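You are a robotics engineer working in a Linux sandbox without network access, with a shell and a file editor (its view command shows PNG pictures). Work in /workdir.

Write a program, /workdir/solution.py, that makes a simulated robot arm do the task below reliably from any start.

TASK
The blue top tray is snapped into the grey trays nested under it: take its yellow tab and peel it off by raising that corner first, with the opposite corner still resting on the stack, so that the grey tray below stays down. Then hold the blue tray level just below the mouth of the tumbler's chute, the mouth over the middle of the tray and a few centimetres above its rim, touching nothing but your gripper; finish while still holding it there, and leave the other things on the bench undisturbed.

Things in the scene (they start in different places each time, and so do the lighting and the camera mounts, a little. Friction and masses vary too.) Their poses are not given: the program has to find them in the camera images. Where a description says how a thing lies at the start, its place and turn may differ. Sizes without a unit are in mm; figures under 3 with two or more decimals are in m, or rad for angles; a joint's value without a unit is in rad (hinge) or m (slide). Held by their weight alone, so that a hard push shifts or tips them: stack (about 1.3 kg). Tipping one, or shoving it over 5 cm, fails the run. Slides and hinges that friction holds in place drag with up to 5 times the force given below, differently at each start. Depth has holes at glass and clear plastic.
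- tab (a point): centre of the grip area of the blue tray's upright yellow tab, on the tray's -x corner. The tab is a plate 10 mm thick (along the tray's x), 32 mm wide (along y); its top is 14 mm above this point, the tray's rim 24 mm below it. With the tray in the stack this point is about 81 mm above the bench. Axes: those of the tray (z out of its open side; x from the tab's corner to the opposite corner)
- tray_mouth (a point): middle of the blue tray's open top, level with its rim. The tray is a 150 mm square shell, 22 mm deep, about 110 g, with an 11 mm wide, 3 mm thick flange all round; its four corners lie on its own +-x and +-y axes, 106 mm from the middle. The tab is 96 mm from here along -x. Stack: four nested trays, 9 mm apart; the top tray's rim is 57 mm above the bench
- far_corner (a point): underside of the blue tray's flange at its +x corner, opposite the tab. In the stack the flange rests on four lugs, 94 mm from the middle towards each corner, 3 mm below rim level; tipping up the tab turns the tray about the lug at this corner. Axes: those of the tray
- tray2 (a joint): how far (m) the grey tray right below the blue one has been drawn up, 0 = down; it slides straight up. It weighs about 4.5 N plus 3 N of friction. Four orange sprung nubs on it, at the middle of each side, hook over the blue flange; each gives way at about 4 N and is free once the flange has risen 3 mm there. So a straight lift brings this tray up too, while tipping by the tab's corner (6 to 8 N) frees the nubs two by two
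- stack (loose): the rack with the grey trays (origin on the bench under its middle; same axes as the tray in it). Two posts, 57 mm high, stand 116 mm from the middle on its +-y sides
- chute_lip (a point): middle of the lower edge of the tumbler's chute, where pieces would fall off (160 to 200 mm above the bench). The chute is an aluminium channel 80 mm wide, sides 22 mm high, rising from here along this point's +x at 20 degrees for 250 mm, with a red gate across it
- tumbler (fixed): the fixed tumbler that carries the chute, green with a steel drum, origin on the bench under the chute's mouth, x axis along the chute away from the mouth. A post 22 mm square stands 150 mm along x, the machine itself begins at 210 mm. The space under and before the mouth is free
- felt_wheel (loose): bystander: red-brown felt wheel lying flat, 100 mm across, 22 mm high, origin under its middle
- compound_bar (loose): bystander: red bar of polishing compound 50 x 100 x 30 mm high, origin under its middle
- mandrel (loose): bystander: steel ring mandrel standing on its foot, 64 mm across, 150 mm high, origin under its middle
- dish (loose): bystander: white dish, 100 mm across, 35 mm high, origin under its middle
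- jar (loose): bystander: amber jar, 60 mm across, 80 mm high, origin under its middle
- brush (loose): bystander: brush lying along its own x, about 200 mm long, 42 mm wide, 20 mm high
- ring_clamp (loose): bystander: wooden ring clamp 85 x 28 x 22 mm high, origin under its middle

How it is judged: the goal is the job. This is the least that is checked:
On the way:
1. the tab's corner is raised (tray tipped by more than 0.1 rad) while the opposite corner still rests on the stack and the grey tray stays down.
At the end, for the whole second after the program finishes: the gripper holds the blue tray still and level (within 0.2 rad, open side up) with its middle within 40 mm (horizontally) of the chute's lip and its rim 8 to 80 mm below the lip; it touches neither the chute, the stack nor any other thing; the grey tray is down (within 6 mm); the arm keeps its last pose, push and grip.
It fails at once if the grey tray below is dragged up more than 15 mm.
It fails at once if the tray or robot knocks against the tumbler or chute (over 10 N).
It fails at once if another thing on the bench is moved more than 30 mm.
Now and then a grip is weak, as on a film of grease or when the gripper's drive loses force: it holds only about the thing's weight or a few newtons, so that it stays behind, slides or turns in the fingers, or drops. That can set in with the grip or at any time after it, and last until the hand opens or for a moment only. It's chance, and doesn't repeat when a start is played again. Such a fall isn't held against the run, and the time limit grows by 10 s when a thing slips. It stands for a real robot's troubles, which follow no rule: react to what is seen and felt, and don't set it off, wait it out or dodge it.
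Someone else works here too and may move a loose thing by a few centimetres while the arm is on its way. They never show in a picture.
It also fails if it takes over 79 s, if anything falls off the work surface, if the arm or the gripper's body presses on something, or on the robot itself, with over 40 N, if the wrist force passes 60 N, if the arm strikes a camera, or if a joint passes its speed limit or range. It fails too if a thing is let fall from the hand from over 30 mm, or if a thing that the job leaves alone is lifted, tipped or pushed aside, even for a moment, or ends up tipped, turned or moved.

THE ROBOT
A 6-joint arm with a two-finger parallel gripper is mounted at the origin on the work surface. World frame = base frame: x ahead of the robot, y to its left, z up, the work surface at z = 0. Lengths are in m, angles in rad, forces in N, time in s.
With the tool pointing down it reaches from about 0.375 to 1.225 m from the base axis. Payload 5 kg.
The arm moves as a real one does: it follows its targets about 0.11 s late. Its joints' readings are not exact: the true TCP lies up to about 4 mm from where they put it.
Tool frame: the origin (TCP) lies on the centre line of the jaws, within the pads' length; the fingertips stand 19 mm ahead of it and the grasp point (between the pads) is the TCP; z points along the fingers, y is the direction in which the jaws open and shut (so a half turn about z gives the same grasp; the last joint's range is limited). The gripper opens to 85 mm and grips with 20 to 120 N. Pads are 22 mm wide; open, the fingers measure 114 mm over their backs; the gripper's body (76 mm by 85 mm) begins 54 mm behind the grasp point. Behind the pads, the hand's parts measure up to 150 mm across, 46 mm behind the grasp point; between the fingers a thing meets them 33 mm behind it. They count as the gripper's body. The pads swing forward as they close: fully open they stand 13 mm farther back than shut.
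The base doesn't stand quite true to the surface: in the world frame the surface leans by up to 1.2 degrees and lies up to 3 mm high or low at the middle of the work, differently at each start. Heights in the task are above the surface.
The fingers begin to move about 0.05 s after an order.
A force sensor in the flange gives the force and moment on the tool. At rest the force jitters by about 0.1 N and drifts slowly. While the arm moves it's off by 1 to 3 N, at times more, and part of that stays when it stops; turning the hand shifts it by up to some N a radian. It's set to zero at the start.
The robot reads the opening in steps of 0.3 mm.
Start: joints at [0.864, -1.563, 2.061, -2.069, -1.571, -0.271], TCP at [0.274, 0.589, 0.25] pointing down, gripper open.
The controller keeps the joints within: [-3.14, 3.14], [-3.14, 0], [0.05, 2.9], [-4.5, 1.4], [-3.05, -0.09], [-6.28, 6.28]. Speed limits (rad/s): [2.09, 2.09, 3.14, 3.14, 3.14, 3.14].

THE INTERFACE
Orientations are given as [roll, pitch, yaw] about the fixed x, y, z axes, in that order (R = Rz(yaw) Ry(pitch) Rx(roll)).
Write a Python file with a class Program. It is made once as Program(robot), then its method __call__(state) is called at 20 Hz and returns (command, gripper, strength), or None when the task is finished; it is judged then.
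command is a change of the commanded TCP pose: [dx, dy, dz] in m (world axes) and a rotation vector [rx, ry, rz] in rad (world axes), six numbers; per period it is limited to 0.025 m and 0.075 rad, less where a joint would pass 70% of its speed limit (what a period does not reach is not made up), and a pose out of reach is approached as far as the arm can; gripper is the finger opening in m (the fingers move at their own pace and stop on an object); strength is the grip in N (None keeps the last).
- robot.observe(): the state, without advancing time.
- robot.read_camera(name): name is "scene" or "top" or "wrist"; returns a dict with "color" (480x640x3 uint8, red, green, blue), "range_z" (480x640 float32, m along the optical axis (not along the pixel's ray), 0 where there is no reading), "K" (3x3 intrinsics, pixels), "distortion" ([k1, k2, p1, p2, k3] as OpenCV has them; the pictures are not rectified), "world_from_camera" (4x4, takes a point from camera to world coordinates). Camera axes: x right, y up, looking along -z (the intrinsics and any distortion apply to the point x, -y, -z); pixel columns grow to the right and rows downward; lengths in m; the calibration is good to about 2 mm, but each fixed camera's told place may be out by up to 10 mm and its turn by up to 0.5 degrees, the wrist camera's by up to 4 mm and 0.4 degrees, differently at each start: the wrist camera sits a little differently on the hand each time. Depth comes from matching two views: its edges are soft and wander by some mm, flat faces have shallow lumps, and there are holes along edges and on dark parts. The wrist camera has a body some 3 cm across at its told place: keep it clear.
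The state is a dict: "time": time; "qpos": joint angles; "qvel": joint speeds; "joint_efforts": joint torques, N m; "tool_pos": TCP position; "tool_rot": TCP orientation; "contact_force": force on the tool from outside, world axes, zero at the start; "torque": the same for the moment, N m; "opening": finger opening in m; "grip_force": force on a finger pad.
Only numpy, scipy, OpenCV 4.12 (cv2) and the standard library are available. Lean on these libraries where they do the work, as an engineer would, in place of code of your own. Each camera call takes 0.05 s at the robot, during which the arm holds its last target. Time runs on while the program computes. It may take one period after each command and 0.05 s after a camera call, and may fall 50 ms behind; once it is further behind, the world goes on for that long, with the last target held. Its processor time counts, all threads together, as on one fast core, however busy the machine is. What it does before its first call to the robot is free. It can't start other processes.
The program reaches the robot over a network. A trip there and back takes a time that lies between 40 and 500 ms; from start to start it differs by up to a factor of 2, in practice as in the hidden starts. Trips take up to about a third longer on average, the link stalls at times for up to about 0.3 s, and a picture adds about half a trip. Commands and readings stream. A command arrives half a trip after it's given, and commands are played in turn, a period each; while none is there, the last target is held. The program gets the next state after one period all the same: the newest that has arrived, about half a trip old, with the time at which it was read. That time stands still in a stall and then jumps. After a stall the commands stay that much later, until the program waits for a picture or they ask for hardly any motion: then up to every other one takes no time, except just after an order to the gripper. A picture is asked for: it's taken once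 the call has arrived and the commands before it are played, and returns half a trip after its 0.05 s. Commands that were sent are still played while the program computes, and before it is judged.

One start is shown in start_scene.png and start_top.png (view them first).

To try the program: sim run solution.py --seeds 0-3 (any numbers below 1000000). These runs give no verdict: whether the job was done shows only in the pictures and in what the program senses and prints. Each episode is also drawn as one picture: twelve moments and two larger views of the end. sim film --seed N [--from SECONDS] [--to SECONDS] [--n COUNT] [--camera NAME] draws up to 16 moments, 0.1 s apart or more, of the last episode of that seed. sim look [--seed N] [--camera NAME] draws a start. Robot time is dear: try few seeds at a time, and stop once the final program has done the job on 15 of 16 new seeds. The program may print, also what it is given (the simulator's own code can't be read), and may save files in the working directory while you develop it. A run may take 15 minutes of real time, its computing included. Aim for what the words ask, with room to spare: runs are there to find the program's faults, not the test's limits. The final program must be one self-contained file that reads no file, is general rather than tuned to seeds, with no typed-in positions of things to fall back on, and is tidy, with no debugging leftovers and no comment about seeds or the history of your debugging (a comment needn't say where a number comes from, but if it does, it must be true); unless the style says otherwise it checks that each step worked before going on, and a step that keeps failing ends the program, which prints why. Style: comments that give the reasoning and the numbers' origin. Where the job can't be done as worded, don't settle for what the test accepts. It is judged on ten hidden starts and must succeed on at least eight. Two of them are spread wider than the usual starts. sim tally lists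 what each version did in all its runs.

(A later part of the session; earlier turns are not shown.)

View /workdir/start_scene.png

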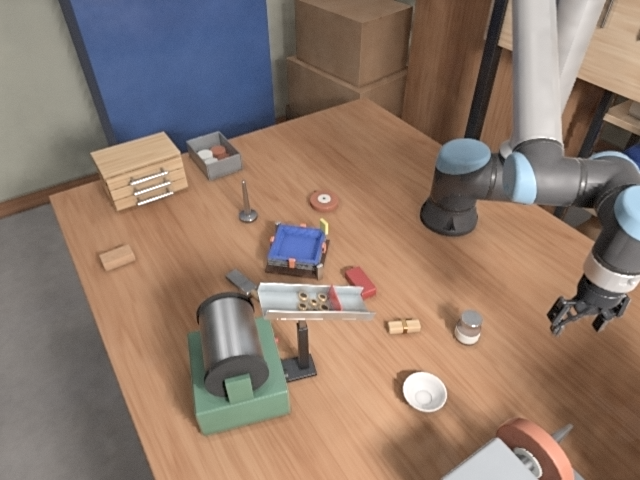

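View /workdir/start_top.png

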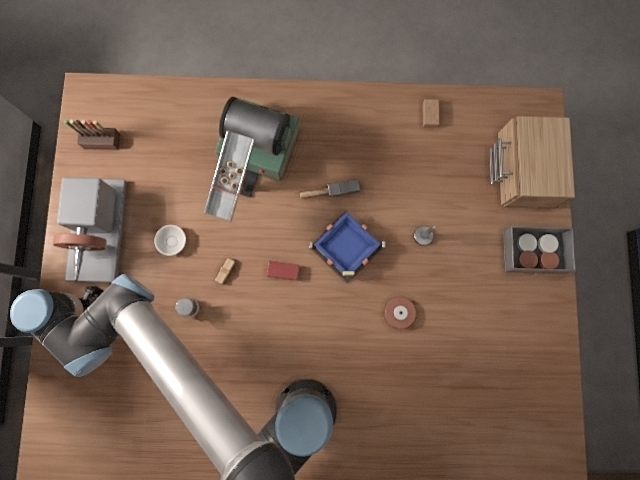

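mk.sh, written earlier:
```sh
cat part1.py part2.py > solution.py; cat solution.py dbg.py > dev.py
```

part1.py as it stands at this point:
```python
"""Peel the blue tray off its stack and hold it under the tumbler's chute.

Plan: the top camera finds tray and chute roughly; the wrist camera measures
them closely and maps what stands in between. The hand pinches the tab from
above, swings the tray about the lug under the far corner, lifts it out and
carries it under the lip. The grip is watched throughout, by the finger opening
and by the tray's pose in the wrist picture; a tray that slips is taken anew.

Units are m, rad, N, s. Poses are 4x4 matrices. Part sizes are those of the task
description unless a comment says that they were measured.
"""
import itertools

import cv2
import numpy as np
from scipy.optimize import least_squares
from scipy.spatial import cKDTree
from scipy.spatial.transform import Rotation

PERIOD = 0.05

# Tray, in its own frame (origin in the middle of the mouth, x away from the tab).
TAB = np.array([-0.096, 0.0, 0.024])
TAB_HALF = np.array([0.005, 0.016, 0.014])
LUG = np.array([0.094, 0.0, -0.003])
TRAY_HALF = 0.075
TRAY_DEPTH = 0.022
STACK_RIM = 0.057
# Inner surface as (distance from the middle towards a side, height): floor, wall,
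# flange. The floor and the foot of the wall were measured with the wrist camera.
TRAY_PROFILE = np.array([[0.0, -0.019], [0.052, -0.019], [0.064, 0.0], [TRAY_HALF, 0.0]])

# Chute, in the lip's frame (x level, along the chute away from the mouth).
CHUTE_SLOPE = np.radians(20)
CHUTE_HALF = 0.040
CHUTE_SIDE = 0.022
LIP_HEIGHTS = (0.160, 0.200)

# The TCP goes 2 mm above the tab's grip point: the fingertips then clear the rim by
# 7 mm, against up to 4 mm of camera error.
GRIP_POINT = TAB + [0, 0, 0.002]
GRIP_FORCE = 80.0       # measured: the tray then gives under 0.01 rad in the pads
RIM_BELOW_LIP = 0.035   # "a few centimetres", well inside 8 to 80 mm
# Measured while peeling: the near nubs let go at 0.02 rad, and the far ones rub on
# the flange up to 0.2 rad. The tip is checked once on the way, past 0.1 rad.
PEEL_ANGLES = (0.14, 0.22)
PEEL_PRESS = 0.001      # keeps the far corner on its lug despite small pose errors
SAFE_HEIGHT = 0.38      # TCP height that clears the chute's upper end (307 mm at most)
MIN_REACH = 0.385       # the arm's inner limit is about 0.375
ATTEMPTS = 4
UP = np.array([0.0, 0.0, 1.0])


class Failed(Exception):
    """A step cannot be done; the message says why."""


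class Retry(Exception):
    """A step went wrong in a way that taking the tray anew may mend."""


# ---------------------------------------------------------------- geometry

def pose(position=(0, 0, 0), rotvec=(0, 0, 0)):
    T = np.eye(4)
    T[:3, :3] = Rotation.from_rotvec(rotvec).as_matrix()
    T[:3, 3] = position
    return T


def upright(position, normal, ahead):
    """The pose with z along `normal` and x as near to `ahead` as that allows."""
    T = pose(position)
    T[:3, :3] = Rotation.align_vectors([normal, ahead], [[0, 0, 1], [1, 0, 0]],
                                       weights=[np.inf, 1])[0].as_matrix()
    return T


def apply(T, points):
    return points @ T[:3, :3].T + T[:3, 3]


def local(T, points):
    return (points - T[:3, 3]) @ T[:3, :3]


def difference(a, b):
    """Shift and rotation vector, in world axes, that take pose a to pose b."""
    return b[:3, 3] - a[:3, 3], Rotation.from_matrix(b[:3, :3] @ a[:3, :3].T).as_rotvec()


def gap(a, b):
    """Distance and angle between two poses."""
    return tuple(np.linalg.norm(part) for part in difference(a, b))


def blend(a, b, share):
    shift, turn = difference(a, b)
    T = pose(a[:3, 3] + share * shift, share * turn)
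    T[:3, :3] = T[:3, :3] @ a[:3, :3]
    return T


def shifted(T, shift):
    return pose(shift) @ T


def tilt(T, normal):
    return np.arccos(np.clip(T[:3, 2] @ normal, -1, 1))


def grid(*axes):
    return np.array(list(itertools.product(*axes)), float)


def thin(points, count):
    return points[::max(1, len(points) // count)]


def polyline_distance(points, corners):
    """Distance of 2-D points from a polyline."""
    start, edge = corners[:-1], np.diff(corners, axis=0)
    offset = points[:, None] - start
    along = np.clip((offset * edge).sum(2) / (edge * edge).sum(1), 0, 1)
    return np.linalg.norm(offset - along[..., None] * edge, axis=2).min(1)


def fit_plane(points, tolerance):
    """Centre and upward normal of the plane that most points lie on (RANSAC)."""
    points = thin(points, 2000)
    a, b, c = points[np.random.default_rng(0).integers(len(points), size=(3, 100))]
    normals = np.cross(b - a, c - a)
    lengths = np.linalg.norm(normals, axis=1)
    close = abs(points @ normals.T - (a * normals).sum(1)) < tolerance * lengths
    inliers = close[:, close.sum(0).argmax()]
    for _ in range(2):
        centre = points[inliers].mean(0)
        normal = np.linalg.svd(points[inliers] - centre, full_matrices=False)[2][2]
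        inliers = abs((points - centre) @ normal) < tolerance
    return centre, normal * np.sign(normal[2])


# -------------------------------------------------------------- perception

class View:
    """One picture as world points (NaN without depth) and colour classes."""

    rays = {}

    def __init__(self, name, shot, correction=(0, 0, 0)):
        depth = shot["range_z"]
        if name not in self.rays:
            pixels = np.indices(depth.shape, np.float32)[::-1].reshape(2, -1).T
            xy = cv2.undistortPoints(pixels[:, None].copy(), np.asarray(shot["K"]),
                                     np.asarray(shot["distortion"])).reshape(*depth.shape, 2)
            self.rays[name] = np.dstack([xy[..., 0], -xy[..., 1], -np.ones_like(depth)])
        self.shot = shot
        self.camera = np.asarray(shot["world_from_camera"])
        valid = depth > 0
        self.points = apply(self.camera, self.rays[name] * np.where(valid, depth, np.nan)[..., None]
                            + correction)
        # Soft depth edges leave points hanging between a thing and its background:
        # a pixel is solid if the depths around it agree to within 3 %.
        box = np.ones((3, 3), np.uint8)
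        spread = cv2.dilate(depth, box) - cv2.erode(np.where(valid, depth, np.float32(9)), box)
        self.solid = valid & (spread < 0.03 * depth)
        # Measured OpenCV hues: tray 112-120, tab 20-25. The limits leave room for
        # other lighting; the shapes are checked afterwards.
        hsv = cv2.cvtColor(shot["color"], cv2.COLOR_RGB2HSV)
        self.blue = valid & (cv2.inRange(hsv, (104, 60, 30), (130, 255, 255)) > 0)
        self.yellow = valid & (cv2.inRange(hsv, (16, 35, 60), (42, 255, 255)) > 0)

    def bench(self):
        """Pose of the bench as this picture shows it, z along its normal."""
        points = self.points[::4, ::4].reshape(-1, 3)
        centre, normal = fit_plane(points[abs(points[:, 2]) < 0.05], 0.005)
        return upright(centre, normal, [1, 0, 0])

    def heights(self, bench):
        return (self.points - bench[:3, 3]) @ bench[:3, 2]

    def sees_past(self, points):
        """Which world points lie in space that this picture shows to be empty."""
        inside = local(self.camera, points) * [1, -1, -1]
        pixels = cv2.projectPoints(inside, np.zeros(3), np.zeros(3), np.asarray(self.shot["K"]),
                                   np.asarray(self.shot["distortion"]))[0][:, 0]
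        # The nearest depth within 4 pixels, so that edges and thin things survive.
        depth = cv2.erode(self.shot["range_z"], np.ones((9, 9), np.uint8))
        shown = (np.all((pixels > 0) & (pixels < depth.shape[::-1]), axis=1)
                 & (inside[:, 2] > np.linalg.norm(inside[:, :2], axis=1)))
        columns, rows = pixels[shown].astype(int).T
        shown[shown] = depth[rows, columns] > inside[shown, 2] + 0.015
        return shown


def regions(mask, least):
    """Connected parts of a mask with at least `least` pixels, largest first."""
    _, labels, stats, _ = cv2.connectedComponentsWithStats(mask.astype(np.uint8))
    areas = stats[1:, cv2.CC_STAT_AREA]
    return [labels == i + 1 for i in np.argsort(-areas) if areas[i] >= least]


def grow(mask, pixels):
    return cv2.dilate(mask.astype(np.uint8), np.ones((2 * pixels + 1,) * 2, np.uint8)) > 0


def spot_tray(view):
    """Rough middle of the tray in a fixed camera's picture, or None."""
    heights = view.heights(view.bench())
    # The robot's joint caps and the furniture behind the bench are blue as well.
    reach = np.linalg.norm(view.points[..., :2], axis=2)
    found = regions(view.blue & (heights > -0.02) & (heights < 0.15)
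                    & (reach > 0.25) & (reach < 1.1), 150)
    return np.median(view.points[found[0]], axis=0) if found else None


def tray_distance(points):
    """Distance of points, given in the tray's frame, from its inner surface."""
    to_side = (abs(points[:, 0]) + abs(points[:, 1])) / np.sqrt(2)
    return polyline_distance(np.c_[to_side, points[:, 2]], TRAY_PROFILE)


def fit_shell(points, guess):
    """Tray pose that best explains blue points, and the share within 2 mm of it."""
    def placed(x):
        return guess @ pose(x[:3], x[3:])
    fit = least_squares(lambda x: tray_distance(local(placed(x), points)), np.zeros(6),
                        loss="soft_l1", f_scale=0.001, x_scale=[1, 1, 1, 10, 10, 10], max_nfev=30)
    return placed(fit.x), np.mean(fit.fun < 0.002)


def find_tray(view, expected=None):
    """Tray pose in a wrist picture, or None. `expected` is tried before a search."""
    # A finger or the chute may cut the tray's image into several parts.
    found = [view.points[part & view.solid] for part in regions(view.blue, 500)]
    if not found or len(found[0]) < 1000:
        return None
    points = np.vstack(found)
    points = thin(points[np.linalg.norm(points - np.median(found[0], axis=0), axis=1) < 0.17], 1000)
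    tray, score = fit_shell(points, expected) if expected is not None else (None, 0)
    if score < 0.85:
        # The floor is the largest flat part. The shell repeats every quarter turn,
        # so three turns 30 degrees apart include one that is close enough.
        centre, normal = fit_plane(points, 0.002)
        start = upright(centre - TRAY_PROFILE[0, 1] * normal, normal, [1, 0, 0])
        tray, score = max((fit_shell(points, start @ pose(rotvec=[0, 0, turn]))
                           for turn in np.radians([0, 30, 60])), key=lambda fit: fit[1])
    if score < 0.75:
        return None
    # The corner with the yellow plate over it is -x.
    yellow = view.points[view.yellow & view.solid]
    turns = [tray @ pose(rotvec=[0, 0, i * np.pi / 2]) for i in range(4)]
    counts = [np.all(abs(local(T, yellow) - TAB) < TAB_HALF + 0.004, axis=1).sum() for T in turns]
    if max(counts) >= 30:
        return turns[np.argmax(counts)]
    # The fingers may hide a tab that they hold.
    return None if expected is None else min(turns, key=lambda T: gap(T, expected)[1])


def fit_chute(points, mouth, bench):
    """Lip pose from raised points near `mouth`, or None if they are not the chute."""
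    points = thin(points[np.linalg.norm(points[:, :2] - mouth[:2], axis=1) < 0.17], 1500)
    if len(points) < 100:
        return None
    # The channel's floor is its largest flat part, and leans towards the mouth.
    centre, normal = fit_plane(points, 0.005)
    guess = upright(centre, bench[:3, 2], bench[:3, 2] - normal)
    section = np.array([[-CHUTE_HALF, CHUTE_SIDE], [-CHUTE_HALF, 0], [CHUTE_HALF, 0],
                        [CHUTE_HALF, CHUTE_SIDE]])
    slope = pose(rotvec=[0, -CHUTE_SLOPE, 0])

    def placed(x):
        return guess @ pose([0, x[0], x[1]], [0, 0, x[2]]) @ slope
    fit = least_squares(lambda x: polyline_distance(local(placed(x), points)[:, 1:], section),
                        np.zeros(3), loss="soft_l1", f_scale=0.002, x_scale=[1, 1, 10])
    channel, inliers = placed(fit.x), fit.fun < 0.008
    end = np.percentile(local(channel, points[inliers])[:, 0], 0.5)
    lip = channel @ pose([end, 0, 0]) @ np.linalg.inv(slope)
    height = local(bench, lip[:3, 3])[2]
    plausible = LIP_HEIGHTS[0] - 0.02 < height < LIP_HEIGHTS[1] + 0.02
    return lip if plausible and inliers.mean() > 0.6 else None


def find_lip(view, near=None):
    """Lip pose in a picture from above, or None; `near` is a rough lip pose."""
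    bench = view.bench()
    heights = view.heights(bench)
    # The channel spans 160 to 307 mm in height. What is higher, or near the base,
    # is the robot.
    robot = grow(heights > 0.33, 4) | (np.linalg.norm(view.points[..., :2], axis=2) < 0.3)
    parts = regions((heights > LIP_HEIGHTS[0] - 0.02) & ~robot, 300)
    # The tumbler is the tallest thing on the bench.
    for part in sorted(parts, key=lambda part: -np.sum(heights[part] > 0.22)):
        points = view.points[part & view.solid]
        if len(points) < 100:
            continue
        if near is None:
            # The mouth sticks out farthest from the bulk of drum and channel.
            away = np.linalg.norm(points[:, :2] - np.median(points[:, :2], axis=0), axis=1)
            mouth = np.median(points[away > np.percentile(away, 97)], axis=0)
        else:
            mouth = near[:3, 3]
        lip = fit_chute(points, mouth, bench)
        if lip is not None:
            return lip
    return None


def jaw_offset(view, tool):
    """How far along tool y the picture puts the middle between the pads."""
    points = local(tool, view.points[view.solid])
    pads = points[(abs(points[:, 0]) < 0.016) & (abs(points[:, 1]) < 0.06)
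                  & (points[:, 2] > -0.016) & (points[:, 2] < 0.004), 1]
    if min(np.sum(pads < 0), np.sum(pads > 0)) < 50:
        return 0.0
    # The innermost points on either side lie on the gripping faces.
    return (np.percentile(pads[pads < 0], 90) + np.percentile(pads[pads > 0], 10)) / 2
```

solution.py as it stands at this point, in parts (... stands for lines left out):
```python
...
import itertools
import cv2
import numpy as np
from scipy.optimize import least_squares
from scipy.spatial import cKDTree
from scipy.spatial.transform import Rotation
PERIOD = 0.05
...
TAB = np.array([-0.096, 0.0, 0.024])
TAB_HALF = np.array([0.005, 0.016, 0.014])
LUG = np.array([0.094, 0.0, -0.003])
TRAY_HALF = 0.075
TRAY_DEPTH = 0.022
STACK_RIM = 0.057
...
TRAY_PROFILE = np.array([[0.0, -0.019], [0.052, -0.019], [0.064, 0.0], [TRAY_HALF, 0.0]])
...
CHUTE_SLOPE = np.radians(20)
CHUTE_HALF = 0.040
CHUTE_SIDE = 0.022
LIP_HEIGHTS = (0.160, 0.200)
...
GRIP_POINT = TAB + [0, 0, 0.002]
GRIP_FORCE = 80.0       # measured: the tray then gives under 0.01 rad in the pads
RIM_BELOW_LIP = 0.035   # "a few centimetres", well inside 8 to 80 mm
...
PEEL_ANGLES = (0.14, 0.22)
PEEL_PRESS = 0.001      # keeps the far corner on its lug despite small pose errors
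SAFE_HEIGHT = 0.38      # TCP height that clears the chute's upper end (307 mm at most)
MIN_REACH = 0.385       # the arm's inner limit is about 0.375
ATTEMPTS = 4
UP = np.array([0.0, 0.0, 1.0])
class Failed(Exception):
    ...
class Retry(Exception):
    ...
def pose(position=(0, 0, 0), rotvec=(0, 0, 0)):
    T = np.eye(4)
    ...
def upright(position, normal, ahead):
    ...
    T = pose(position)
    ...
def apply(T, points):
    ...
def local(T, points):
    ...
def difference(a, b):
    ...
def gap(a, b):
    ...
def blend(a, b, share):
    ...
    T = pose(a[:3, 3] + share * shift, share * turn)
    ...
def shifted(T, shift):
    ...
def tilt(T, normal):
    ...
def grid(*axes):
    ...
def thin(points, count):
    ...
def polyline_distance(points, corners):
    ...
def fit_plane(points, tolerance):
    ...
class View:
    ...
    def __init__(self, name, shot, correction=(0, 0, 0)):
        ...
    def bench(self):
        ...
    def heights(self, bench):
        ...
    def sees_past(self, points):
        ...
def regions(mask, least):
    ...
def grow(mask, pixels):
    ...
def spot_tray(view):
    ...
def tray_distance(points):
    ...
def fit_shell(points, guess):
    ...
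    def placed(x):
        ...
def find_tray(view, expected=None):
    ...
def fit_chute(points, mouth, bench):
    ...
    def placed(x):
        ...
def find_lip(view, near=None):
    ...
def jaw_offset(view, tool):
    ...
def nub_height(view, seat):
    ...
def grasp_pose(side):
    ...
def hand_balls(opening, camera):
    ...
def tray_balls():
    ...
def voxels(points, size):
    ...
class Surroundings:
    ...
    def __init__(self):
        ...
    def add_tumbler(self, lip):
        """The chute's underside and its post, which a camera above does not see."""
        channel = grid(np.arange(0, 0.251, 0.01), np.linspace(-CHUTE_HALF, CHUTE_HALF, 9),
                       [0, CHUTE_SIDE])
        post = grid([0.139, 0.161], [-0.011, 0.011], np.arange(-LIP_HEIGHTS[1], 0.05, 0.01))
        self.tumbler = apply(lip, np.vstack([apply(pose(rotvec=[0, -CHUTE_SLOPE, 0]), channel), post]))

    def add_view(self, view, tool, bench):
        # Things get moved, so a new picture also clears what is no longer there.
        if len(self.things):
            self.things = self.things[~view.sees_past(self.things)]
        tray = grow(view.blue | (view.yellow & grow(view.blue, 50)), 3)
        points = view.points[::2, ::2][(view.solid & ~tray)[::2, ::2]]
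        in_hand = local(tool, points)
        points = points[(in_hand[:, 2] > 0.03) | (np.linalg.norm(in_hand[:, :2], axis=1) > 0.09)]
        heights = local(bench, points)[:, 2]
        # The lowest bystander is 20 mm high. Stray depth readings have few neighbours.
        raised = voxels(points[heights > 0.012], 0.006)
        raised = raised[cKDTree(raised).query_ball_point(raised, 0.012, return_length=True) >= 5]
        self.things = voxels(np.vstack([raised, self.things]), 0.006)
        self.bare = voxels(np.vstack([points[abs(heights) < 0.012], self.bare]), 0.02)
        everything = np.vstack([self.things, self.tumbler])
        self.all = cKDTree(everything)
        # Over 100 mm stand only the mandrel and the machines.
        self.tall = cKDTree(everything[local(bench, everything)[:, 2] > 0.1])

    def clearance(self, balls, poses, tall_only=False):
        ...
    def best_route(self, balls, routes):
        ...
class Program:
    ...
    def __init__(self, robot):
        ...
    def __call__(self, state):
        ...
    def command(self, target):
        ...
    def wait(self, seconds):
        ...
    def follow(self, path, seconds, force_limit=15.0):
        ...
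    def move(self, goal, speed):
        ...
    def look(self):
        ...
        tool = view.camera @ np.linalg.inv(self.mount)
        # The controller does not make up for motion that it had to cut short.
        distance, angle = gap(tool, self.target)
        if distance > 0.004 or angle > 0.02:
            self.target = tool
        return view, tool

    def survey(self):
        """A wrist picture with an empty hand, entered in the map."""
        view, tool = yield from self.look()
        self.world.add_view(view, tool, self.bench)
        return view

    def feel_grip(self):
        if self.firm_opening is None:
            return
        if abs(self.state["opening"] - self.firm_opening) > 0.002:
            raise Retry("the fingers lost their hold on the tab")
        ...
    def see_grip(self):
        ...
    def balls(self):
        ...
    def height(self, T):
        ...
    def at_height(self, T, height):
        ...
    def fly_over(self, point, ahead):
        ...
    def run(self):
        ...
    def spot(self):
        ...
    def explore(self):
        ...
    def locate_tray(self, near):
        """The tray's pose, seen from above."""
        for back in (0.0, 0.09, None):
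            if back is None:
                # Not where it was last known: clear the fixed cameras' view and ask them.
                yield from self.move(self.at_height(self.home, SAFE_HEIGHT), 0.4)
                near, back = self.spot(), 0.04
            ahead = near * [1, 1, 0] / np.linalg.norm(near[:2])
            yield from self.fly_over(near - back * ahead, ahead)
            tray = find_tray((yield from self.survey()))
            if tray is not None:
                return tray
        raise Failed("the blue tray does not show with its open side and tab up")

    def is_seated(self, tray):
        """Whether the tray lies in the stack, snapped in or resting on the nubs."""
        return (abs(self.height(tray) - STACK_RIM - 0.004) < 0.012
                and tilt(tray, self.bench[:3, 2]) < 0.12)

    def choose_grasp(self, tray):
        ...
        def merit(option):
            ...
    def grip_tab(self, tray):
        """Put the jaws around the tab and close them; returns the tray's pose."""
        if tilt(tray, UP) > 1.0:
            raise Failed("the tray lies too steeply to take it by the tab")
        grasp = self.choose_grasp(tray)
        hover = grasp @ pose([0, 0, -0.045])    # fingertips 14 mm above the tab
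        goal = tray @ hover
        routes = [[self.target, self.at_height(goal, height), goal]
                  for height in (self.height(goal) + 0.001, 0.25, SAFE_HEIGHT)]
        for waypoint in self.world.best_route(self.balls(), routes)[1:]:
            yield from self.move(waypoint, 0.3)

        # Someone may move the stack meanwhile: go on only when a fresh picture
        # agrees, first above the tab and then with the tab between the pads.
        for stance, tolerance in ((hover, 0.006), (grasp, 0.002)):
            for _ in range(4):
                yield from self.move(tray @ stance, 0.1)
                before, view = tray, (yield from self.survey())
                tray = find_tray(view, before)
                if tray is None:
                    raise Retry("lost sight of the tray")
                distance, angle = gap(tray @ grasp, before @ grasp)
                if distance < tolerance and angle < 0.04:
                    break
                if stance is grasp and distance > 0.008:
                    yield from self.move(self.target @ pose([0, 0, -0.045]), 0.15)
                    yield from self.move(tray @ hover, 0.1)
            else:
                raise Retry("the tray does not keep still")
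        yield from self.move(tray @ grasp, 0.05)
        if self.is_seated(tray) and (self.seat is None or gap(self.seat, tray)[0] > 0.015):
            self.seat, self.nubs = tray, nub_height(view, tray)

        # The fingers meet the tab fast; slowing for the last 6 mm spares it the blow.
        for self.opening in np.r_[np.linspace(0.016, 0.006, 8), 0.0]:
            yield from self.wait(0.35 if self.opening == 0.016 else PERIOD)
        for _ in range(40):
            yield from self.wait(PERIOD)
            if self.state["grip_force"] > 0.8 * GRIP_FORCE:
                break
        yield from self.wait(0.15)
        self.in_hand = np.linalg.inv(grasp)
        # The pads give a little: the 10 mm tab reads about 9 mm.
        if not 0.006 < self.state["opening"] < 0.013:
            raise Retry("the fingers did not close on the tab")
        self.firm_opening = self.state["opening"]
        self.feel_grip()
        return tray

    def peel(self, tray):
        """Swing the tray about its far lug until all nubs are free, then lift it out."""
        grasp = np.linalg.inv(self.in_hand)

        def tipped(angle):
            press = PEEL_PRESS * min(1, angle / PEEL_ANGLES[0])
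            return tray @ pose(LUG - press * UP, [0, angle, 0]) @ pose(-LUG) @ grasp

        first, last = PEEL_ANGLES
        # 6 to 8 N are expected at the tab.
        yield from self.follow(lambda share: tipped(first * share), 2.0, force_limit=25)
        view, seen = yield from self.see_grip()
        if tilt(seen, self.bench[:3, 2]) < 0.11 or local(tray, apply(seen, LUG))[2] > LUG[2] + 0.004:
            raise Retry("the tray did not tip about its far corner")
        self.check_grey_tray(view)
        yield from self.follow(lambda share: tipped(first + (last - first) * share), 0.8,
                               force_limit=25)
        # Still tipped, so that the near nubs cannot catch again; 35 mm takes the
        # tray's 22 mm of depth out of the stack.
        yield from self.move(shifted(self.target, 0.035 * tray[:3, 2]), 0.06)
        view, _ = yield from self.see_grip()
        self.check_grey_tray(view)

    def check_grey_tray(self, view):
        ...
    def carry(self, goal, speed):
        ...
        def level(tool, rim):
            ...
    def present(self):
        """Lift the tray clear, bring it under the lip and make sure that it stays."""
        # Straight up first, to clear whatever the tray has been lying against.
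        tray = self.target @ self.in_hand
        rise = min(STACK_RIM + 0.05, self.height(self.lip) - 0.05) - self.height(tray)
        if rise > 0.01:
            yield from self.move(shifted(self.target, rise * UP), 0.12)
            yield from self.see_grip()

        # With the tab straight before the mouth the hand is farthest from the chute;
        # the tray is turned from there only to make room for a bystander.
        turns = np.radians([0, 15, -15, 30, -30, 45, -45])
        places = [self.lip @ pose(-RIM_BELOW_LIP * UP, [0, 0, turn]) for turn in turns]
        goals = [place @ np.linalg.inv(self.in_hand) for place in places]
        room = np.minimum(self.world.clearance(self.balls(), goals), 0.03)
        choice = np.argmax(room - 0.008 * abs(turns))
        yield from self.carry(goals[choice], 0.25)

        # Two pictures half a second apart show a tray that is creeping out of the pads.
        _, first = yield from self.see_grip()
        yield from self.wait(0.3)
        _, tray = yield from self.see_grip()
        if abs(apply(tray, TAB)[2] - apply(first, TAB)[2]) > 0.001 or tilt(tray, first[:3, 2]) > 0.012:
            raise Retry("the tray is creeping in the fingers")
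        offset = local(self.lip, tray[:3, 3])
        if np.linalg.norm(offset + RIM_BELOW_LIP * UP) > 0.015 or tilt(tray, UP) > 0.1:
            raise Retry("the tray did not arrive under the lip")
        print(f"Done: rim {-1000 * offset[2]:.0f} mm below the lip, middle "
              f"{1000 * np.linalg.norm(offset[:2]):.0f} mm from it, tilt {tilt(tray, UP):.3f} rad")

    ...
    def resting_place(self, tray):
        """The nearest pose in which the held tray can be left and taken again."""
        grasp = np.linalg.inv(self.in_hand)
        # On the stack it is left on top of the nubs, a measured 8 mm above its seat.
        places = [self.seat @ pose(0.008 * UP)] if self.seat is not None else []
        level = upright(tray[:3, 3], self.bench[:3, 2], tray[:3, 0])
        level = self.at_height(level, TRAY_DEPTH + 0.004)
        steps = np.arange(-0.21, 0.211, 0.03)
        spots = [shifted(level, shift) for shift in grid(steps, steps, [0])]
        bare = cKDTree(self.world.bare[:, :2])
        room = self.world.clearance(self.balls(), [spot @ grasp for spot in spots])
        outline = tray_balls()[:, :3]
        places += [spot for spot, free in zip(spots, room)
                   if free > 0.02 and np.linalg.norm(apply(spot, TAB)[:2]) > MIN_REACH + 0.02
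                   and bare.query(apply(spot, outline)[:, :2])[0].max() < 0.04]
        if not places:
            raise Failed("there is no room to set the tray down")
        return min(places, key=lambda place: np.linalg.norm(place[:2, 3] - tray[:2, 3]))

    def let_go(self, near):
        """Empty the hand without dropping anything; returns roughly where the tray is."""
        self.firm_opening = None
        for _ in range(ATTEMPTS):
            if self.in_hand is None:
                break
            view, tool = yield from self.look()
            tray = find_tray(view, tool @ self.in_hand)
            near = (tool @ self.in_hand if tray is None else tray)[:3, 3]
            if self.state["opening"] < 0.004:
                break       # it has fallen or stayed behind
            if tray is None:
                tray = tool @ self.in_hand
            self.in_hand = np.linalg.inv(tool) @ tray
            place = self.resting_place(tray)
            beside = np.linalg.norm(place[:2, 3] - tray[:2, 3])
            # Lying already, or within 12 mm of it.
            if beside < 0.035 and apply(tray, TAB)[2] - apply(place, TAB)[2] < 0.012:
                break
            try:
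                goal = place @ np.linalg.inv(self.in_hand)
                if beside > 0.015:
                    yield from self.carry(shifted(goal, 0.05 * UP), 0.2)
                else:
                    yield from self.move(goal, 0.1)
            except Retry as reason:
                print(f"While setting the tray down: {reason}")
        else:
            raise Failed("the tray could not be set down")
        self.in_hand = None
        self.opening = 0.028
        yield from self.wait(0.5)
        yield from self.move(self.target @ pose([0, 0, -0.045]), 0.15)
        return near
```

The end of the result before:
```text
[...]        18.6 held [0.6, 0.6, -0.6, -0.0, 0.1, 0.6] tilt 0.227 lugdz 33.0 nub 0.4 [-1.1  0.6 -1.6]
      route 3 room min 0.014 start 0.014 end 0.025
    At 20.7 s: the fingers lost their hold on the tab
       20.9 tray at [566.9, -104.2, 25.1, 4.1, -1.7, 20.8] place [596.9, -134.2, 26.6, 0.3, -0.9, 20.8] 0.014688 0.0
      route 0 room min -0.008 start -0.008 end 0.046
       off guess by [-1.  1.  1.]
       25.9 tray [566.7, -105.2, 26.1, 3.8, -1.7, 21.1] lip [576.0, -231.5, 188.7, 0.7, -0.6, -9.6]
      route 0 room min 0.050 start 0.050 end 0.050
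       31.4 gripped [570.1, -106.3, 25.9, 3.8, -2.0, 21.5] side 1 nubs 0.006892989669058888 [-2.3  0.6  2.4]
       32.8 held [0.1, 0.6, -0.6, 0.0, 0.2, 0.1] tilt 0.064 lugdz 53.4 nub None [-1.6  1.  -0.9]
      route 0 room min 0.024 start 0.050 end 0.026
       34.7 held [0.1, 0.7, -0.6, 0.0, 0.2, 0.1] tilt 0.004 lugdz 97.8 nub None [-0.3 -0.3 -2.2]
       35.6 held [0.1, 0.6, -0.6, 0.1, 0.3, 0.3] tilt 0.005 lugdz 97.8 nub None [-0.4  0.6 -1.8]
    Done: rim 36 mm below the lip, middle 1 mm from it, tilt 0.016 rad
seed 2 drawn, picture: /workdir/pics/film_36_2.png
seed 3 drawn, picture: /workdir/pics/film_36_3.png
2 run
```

```bash
cd /workdir; python3 - <<'E'
def rep(s,a,b):
    assert s.count(a)==1,a
    return s.replace(a,b)
s=open('part1.py').read()
s=rep(s,'''        # Measured OpenCV hues: tray 112-120, tab 20-25. The limits leave room for
        # other lighting; the shapes are checked afterwards.
''','''        # The tray's measured OpenCV hue is 112 to 120 and its saturation over 80. The
        # limits leave room for other lighting; the shape is checked afterwards.
''')
s=rep(s,"        self.yellow = valid & (cv2.inRange(hsv, (16, 35, 60), (42, 255, 255)) > 0)\n","")
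s=rep(s,"and colour classes.","with masks over them.")
s=rep(s,'''    # The corner with the yellow plate over it is -x.
    yellow = view.points[view.yellow & view.solid]
''','''    # The corner with the tab standing on it is -x. Its shape tells it more surely
    # than its yellow, which is close to the colour of the bench.
    others = view.points[::2, ::2][(view.solid & ~view.blue)[::2, ::2]]
''')
s=rep(s,'''    counts = [np.all(abs(local(T, yellow) - TAB) < TAB_HALF + 0.004, axis=1).sum() for T in turns]
    if max(counts) >= 30:
        return turns[np.argmax(counts)]
    # The fingers may hide a tab that they hold.
    return None if expected is None else min(turns, key=lambda T: gap(T, expected)[1])
''','''    counts = [np.sum(on_tab(T, others, 0.004)) for T in turns]
    return turns[np.argmax(counts)] if max(counts) >= 15 else None
''')
s=rep(s,'''def fit_shell(''','''def on_tab(tray, points, margin):
    return np.all(abs(local(tray, points) - TAB) < TAB_HALF + margin, axis=1)


def fit_shell(''')
open('part1.py','w').write(s)

s=open('part2.py').read()
s=rep(s,'''    def add_view(self, view, tool, bench):
''','''    def add_view(self, view, tool, bench, tray=None):
''')
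s=rep(s,'''        tray = grow(view.blue | (view.yellow & grow(view.blue, 50)), 3)
        points = view.points[::2, ::2][(view.solid & ~tray)[::2, ::2]]
''','''        points = view.points[::2, ::2][(view.solid & ~grow(view.blue, 3))[::2, ::2]]
''')
s=rep(s,'''        self.bare = voxels(''','''        if tray is not None:
            self.things = self.things[~on_tab(tray, self.things, 0.012)]
        self.bare = voxels(''')
s=rep(s,'''    def survey(self):
        """A wrist picture with an empty hand, entered in the map."""
        view, tool = yield from self.look()
        self.world.add_view(view, tool, self.bench)
        return view
''','''    def survey(self, expected=None):
        """Look with an empty hand and update the map; returns the picture and the tray."""
        view, tool = yield from self.look()
        tray = find_tray(view, expected)
        self.world.add_view(view, tool, self.bench, tray)
        return view, tray
''')
s=rep(s,"tray = find_tray((yield from self.survey()))","_, tray = yield from self.survey()")
s=rep(s,'''                before, view = tray, (yield from self.survey())
                tray = find_tray(view, before)
''','''                before = tray
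                view, tray = yield from self.survey(before)
''')
s=rep(s,'''        return (abs(self.height(tray) - STACK_RIM - 0.004) < 0.012
                and tilt(tray, self.bench[:3, 2]) < 0.12)
''','''        rise = self.height(tray) - self.height(self.seat)
        return -0.008 < rise < 0.018 and tilt(tray, self.seat[:3, 2]) < 0.2
''')
s=rep(s,"        if self.is_seated(tray) and (self.seat is None or gap(self.seat, tray)[0] > 0.015):\n",
"""        # Whenever the tray is snapped in, it also tells where the stack stands now.
        if self.seat is None or (abs(self.height(tray) - self.height(self.seat)) < 0.003
                                 and tilt(tray, self.seat[:3, 2]) < 0.02):
""")
s=rep(s,"if tilt(seen, self.bench[:3, 2]) < 0.11 or","if tilt(seen, tray[:3, 2]) < 0.11 or")
s=rep(s,'''        goal = tray @ hover
''','''        goal = tray @ hover
        if self.world.clearance(self.balls(), [goal, tray @ grasp], tall_only=True).min() < 0:
            raise Failed("there is no room for the hand at the tab")
''')
s=rep(s,'''        # the tray is turned from there only to make room for a bystander.
''','''        # the tray is turned from there only to avoid a bystander or the arm's inner limit.
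''')
s=rep(s,'''        choice = np.argmax(room - 0.008 * abs(turns))
''','''        reach = np.minimum([np.linalg.norm(goal[:2, 3]) for goal in goals], MIN_REACH)
        choice = np.argmax(room + reach - 0.012 * abs(turns))
''')
s=rep(s,"[self.seat @ pose(0.008 * UP)] if self.seat is not None else []","[self.seat @ pose(0.008 * UP)]")
s=rep(s,'''        if not places:
            raise Failed("there is no room to set the tray down")
''','')
a=s.index("    def let_go")
s=s[:a]+'''    def set_down(self):
        """Lower the tray until it rests, if it is still held; returns roughly where it is.

        It may go on sliding, so its pose in the hand is measured before every move.
        """
        for _ in range(6):
            view, tool = yield from self.look()
            expected = tool @ self.in_hand
            tray = find_tray(view, expected)
            if tray is None:
                tray = expected
            # With its grip point 40 mm from the TCP the tab is past the fingertips.
            if (self.state["opening"] < 0.004
                    or np.linalg.norm(apply(tray, TAB) - tool[:3, 3]) > 0.04):
                return tray[:3, 3]
            self.in_hand = np.linalg.inv(tool) @ tray
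            place = self.resting_place(tray)
            beside = np.linalg.norm(place[:2, 3] - tray[:2, 3])
            if beside < 0.035 and apply(tray, TAB)[2] - apply(place, TAB)[2] < 0.012:
                return tray[:3, 3]
            goal = place @ np.linalg.inv(self.in_hand)
            if tilt(goal, -UP) > 0.9:
                raise Failed("the tray hangs too far askew to be set down")
            try:
                if beside > 0.015:
                    yield from self.carry(shifted(goal, 0.05 * UP), 0.2)
                else:
                    yield from self.move(goal, 0.1)
            except Retry as reason:
                print(f"While setting the tray down: {reason}")
        raise Failed("the tray could not be set down")

    def let_go(self, near):
        """Empty the hand and draw it back; returns roughly where the tray is."""
        self.firm_opening = None
        if self.in_hand is not None:
            near = yield from self.set_down()
            self.in_hand = None
            self.opening = 0.028
            yield from self.wait(0.5)
        yield from self.move(self.target @ pose([0, 0, -0.045]), 0.15)
        return near
'''
open('part2.py','w').write(s)
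s=open('dbg.py').read()
s=rep(s,"        return r\n    def feel","""        if r and MODE=='loose' and s.gl is not None and s.fired<2 and (s.fired or gap(s.target,s.gl)[0]<=AT*s.d0+.001):
            s.fired=2 if r[1]>.02 else 1;return r[0],max(r[1],LOOSE),r[2]
        return r
    def feel""")
s=s.replace("DUMP=True","DUMP=False")+"LOOSE=.0103\n"
open('dbg.py','w').write(s)
E
sed -i 's/^DUMP=True//' dbg.py; grep -c DUMP dbg.py; sed -i '/import pickle,time/d;/if DUMP/d' dbg.py
F='grep -vE "held|off guess|drawn"'
sh mk.sh drop 0; sim run dev.py --seeds 4-5 | eval $F;  sh mk.sh loose 0.6; sim run dev.py --seeds 6-7| eval $F; sh mk.sh drop 0.85; sim run dev.py --seeds 9-10 | eval $F
```

```text
0
seed 4: ran (38.33 s, 1.02 s of it while the program computed)
  peaks (forces smoothed over 0.04 s; joint_speed as a share of its limit): {'wrist_N': 8.58, 'joint_speed': 0.48}
  printed:
       8.3 tray [615.8, -145.3, 58.6, -0.5, 0.7, -34.0] lip [607.1, 228.4, 169.1, -0.5, 1.1, -16.4]
      route 0 room min 0.050 start 0.050 end 0.050
       14.2 gripped [617.7, -146.5, 55.8, -0.5, 0.9, -33.4] side 1 nubs 0.006721314337251151 [-0.9  1.   4. ]
      route 2 room min 0.018 start 0.018 end 0.028
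    At 22.8 s: the tray slid in the fingers
       26.6 tray [604.8, 241.1, 22.5, -0.4, 1.0, -4.4] lip [607.1, 228.4, 169.1, -0.5, 1.1, -16.4]
      route 1 room min 0.029 start 0.050 end 0.035
       32.4 gripped [607.9, 240.7, 19.5, -0.3, 1.2, -4.0] side 1 nubs 0.006721314337251151 [ 0.8 -1.4  3.1]
      route 0 room min 0.027 start 0.028 end 0.028
    Done: rim 36 mm below the lip, middle 1 mm from it, tilt 0.022 rad
seed 5: ran (44.65 s, 0.88 s of it while the program computed)
  peaks (forces smoothed over 0.04 s; joint_speed as a share of its limit): {'wrist_N': 10.69, 'joint_speed': 0.47}
  printed:
       7.8 tray [547.5, 98.1, 55.4, 0.9, 0.7, -28.0] lip [638.1, -173.9, 165.3, 1.3, 0.5, -13.1]
      route 0 room min 0.050 start 0.050 end 0.050
       13.1 gripped [550.8, 96.3, 54.6, 0.8, 0.9, -28.1] side 1 nubs 0.006856891934244986 [-2.4  0.6  6.2]
    At 13.1 s: the grip went weak
       13.3 tray at [551.4, 96.0, 54.6, 0.9, 0.8, -28.0] place [550.9, 96.2, 62.6, 0.8, 0.9, -28.1] 0.009792 7.559208869934082
       17.1 tray [547.7, 98.1, 55.4, 0.8, 1.0, -28.4] lip [638.1, -173.9, 165.3, 1.3, 0.5, -13.1]
      route 0 room min 0.050 start 0.050 end 0.050
       22.6 gripped [551.4, 96.2, 54.6, 0.8, 0.9, -27.6] side 1 nubs 0.006868378501418812 [-4.5 -0.1  8.5]
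      route 3 room min 0.016 start 0.016 end 0.025
    At 30.4 s: the tray slid in the fingers
       33.7 tray [645.2, -157.9, 15.9, 1.1, 0.8, -14.6] lip [638.1, -173.9, 165.3, 1.3, 0.5, -13.1]
      route 1 room min 0.022 start 0.050 end 0.028
       39.2 gripped [647.4, -160.8, 15.4, 1.2, 0.7, -15.4] side 1 nubs 0.006868378501418812 [-1.4 -0.5  3.3]
      route 0 room min 0.017 start 0.021 end 0.025
    Done: rim 35 mm below the lip, middle 1 mm from it, tilt 0.025 rad
2 run
seed 6: ran (41.27 s, 1.17 s of it while the program computed)
  peaks (forces smoothed over 0.04 s; joint_speed as a share of its limit): {'wrist_N': 8.0, 'joint_speed': 0.48}
  printed:
       8.5 tray [551.9, -139.3, 60.9, 0.0, 1.4, -17.7] lip [608.8, 228.3, 169.3, 0.0, 1.4, -8.6]
      route 0 room min 0.050 start 0.050 end 0.050
       14.4 gripped [554.5, -140.4, 60.0, 0.1, 1.3, -17.5] side 1 nubs 0.0068166984610256364 [-3.6 -0.1  4.5]
      route 2 room min 0.015 start 0.015 end 0.026
    At 21.7 s: the grip went weak
       21.9 tray at [528.8, 116.3, 133.5, 0.2, 2.6, -9.5] place [558.8, 176.3, 32.0, 0.0, 1.4, -9.5] 0.010336 4.674291238188744
      route 0 room min 0.025 start 0.049 end 0.040
       24.0 tray at [558.6, 176.0, 81.8, 0.0, 1.5, -9.6] place [558.6, 176.0, 31.5, 0.0, 1.4, -9.6] 0.010336 3.3646848052740097
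       25.6 tray at [558.5, 176.1, 31.5, 0.0, 1.5, -9.6] place [558.5, 176.1, 31.5, 0.0, 1.4, -9.6] 0.010336 3.577818162739277
       29.2 tray [555.1, 176.9, 27.0, -0.0, 1.3, -9.5] lip [608.8, 228.3, 169.3, 0.0, 1.4, -8.6]
      route 0 room min 0.050 start 0.050 end 0.050
       35.4 gripped [558.8, 176.4, 25.8, 0.1, 1.3, -9.1] side 1 nubs 0.0068166984610256364 [-3.2  0.5  4.2]
      route 0 room min 0.024 start 0.048 end 0.026
    Done: rim 36 mm below the lip, middle 1 mm from it, tilt 0.028 rad
seed 7: ran (41.13 s, 1.62 s of it while the program computed)
  peaks (forces smoothed over 0.04 s; joint_speed as a share of its limit): {'wrist_N': 7.71, 'joint_speed': 0.47}
  printed:
       9.5 tray [603.1, 257.2, 63.5, 0.9, -0.0, -15.3] lip [661.3, -189.8, 184.9, 1.1, 0.0, -18.3]
      route 0 room min 0.050 start 0.050 end 0.050
       15.0 gripped [604.8, 257.8, 63.1, 0.8, 0.1, -14.6] side 1 nubs 0.006930243708159227 [-3.  -1.9  5.1]
      route 3 room min 0.015 start 0.015 end 0.028
    At 22.1 s: the grip went weak
       22.3 tray at [620.0, 5.0, 151.6, 1.3, 0.8, -16.8] place [590.0, 5.0, 29.2, 1.1, 0.0, -16.8] 0.010336 2.7978001534938812
      route 0 room min 0.048 start 0.050 end 0.048
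       24.3 tray at [589.7, 5.2, 79.2, 1.0, 0.0, -17.0] place [589.7, 5.2, 29.1, 1.1, 0.0, -17.0] 0.010336 2.8244199603796005
       25.7 tray at [589.6, 5.1, 28.9, 1.2, 0.0, -16.8] place [589.6, 5.1, 29.1, 1.1, 0.0, -16.8] 0.010336 2.6754072681069374
       29.0 tray [588.4, 5.3, 24.2, 0.9, 0.1, -17.3] lip [661.3, -189.8, 184.9, 1.1, 0.0, -18.3]
      route 0 room min 0.050 start 0.050 end 0.050
       34.6 gripped [590.3, 5.9, 23.8, 1.0, 0.1, -17.2] side 1 nubs 0.006930243708159227 [-0.8  0.7  3.3]
      route 3 room min 0.027 start 0.050 end 0.028
    Done: rim 35 mm below the lip, middle 1 mm from it, tilt 0.020 rad
2 run
seed 9: stopped at 34.85 s: the force at the wrist passed 60 N (34.85 s, 0.66 s of it while the program computed)
  peaks (forces smoothed over 0.04 s; joint_speed as a share of its limit): {'wrist_N': 70.15, 'joint_speed': 0.43}
  printed:
       9.4 tray [553.5, 320.2, 53.0, 0.3, 1.1, 26.9] lip [661.5, -168.8, 192.1, 0.3, 0.9, 6.3]
      route 0 room min 0.050 start 0.050 end 0.050
       15.0 gripped [556.9, 318.5, 53.1, 0.5, 1.2, 27.4] side 1 nubs 0.006826347814978548 [-3.8  0.9  5.6]
      route 3 room min 0.016 start 0.016 end 0.029
    At 21.6 s: the fingers lost their hold on the tab
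       24.5 tray [556.8, 147.5, 18.9, 0.3, 1.1, 22.7] lip [661.5, -168.8, 192.1, 0.3, 0.9, 6.3]
      route 0 room min 0.044 start 0.050 end 0.044
seed 10: ran (46.04 s, 0.81 s of it while the program computed)
  peaks (forces smoothed over 0.04 s; joint_speed as a share of its limit): {'wrist_N': 8.85, 'joint_speed': 0.46}
  printed:
       7.8 tray [552.5, -299.2, 54.9, 0.7, 1.2, -10.3] lip [595.5, 111.3, 175.7, 1.2, 0.8, 33.1]
      route 0 room min 0.050 start 0.050 end 0.050
       13.6 gripped [555.1, -302.2, 53.3, 0.6, 1.3, -9.6] side 1 nubs 0.00677268796069589 [-1.2 -1.4  2.4]
    At 14.3 s: the grip went weak
       14.5 tray at [555.7, -301.9, 54.1, 0.2, 1.8, -9.4] place [555.3, -302.3, 61.3, 0.6, 1.3, -9.6] 0.009792 22.8456249833107
       17.8 tray [552.8, -299.1, 54.9, 0.8, 1.3, -9.6] lip [595.5, 111.3, 175.7, 1.2, 0.8, 33.1]
      route 0 room min 0.050 start 0.050 end 0.050
       23.5 gripped [555.5, -302.0, 53.3, 0.6, 1.2, -9.3] side 1 nubs 0.006820076519608812 [-1.5 -1.7  2.9]
      route 2 room min 0.015 start 0.015 end 0.025
    At 30.2 s: the fingers lost their hold on the tab
       33.6 tray [548.6, -81.1, 21.7, 1.4, 0.4, 42.4] lip [595.5, 111.3, 175.7, 1.2, 0.8, 33.1]
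      route 0 room min 0.050 start 0.050 end 0.050
       39.5 gripped [553.6, -82.6, 20.4, 1.2, 0.4, 42.9] side 1 nubs 0.006820076519608812 [ 0.1 -2.7  4.1]
      route 2 room min 0.025 start 0.041 end 0.025
    Done: rim 36 mm below the lip, middle 1 mm from it, tilt 0.027 rad
2 run
```

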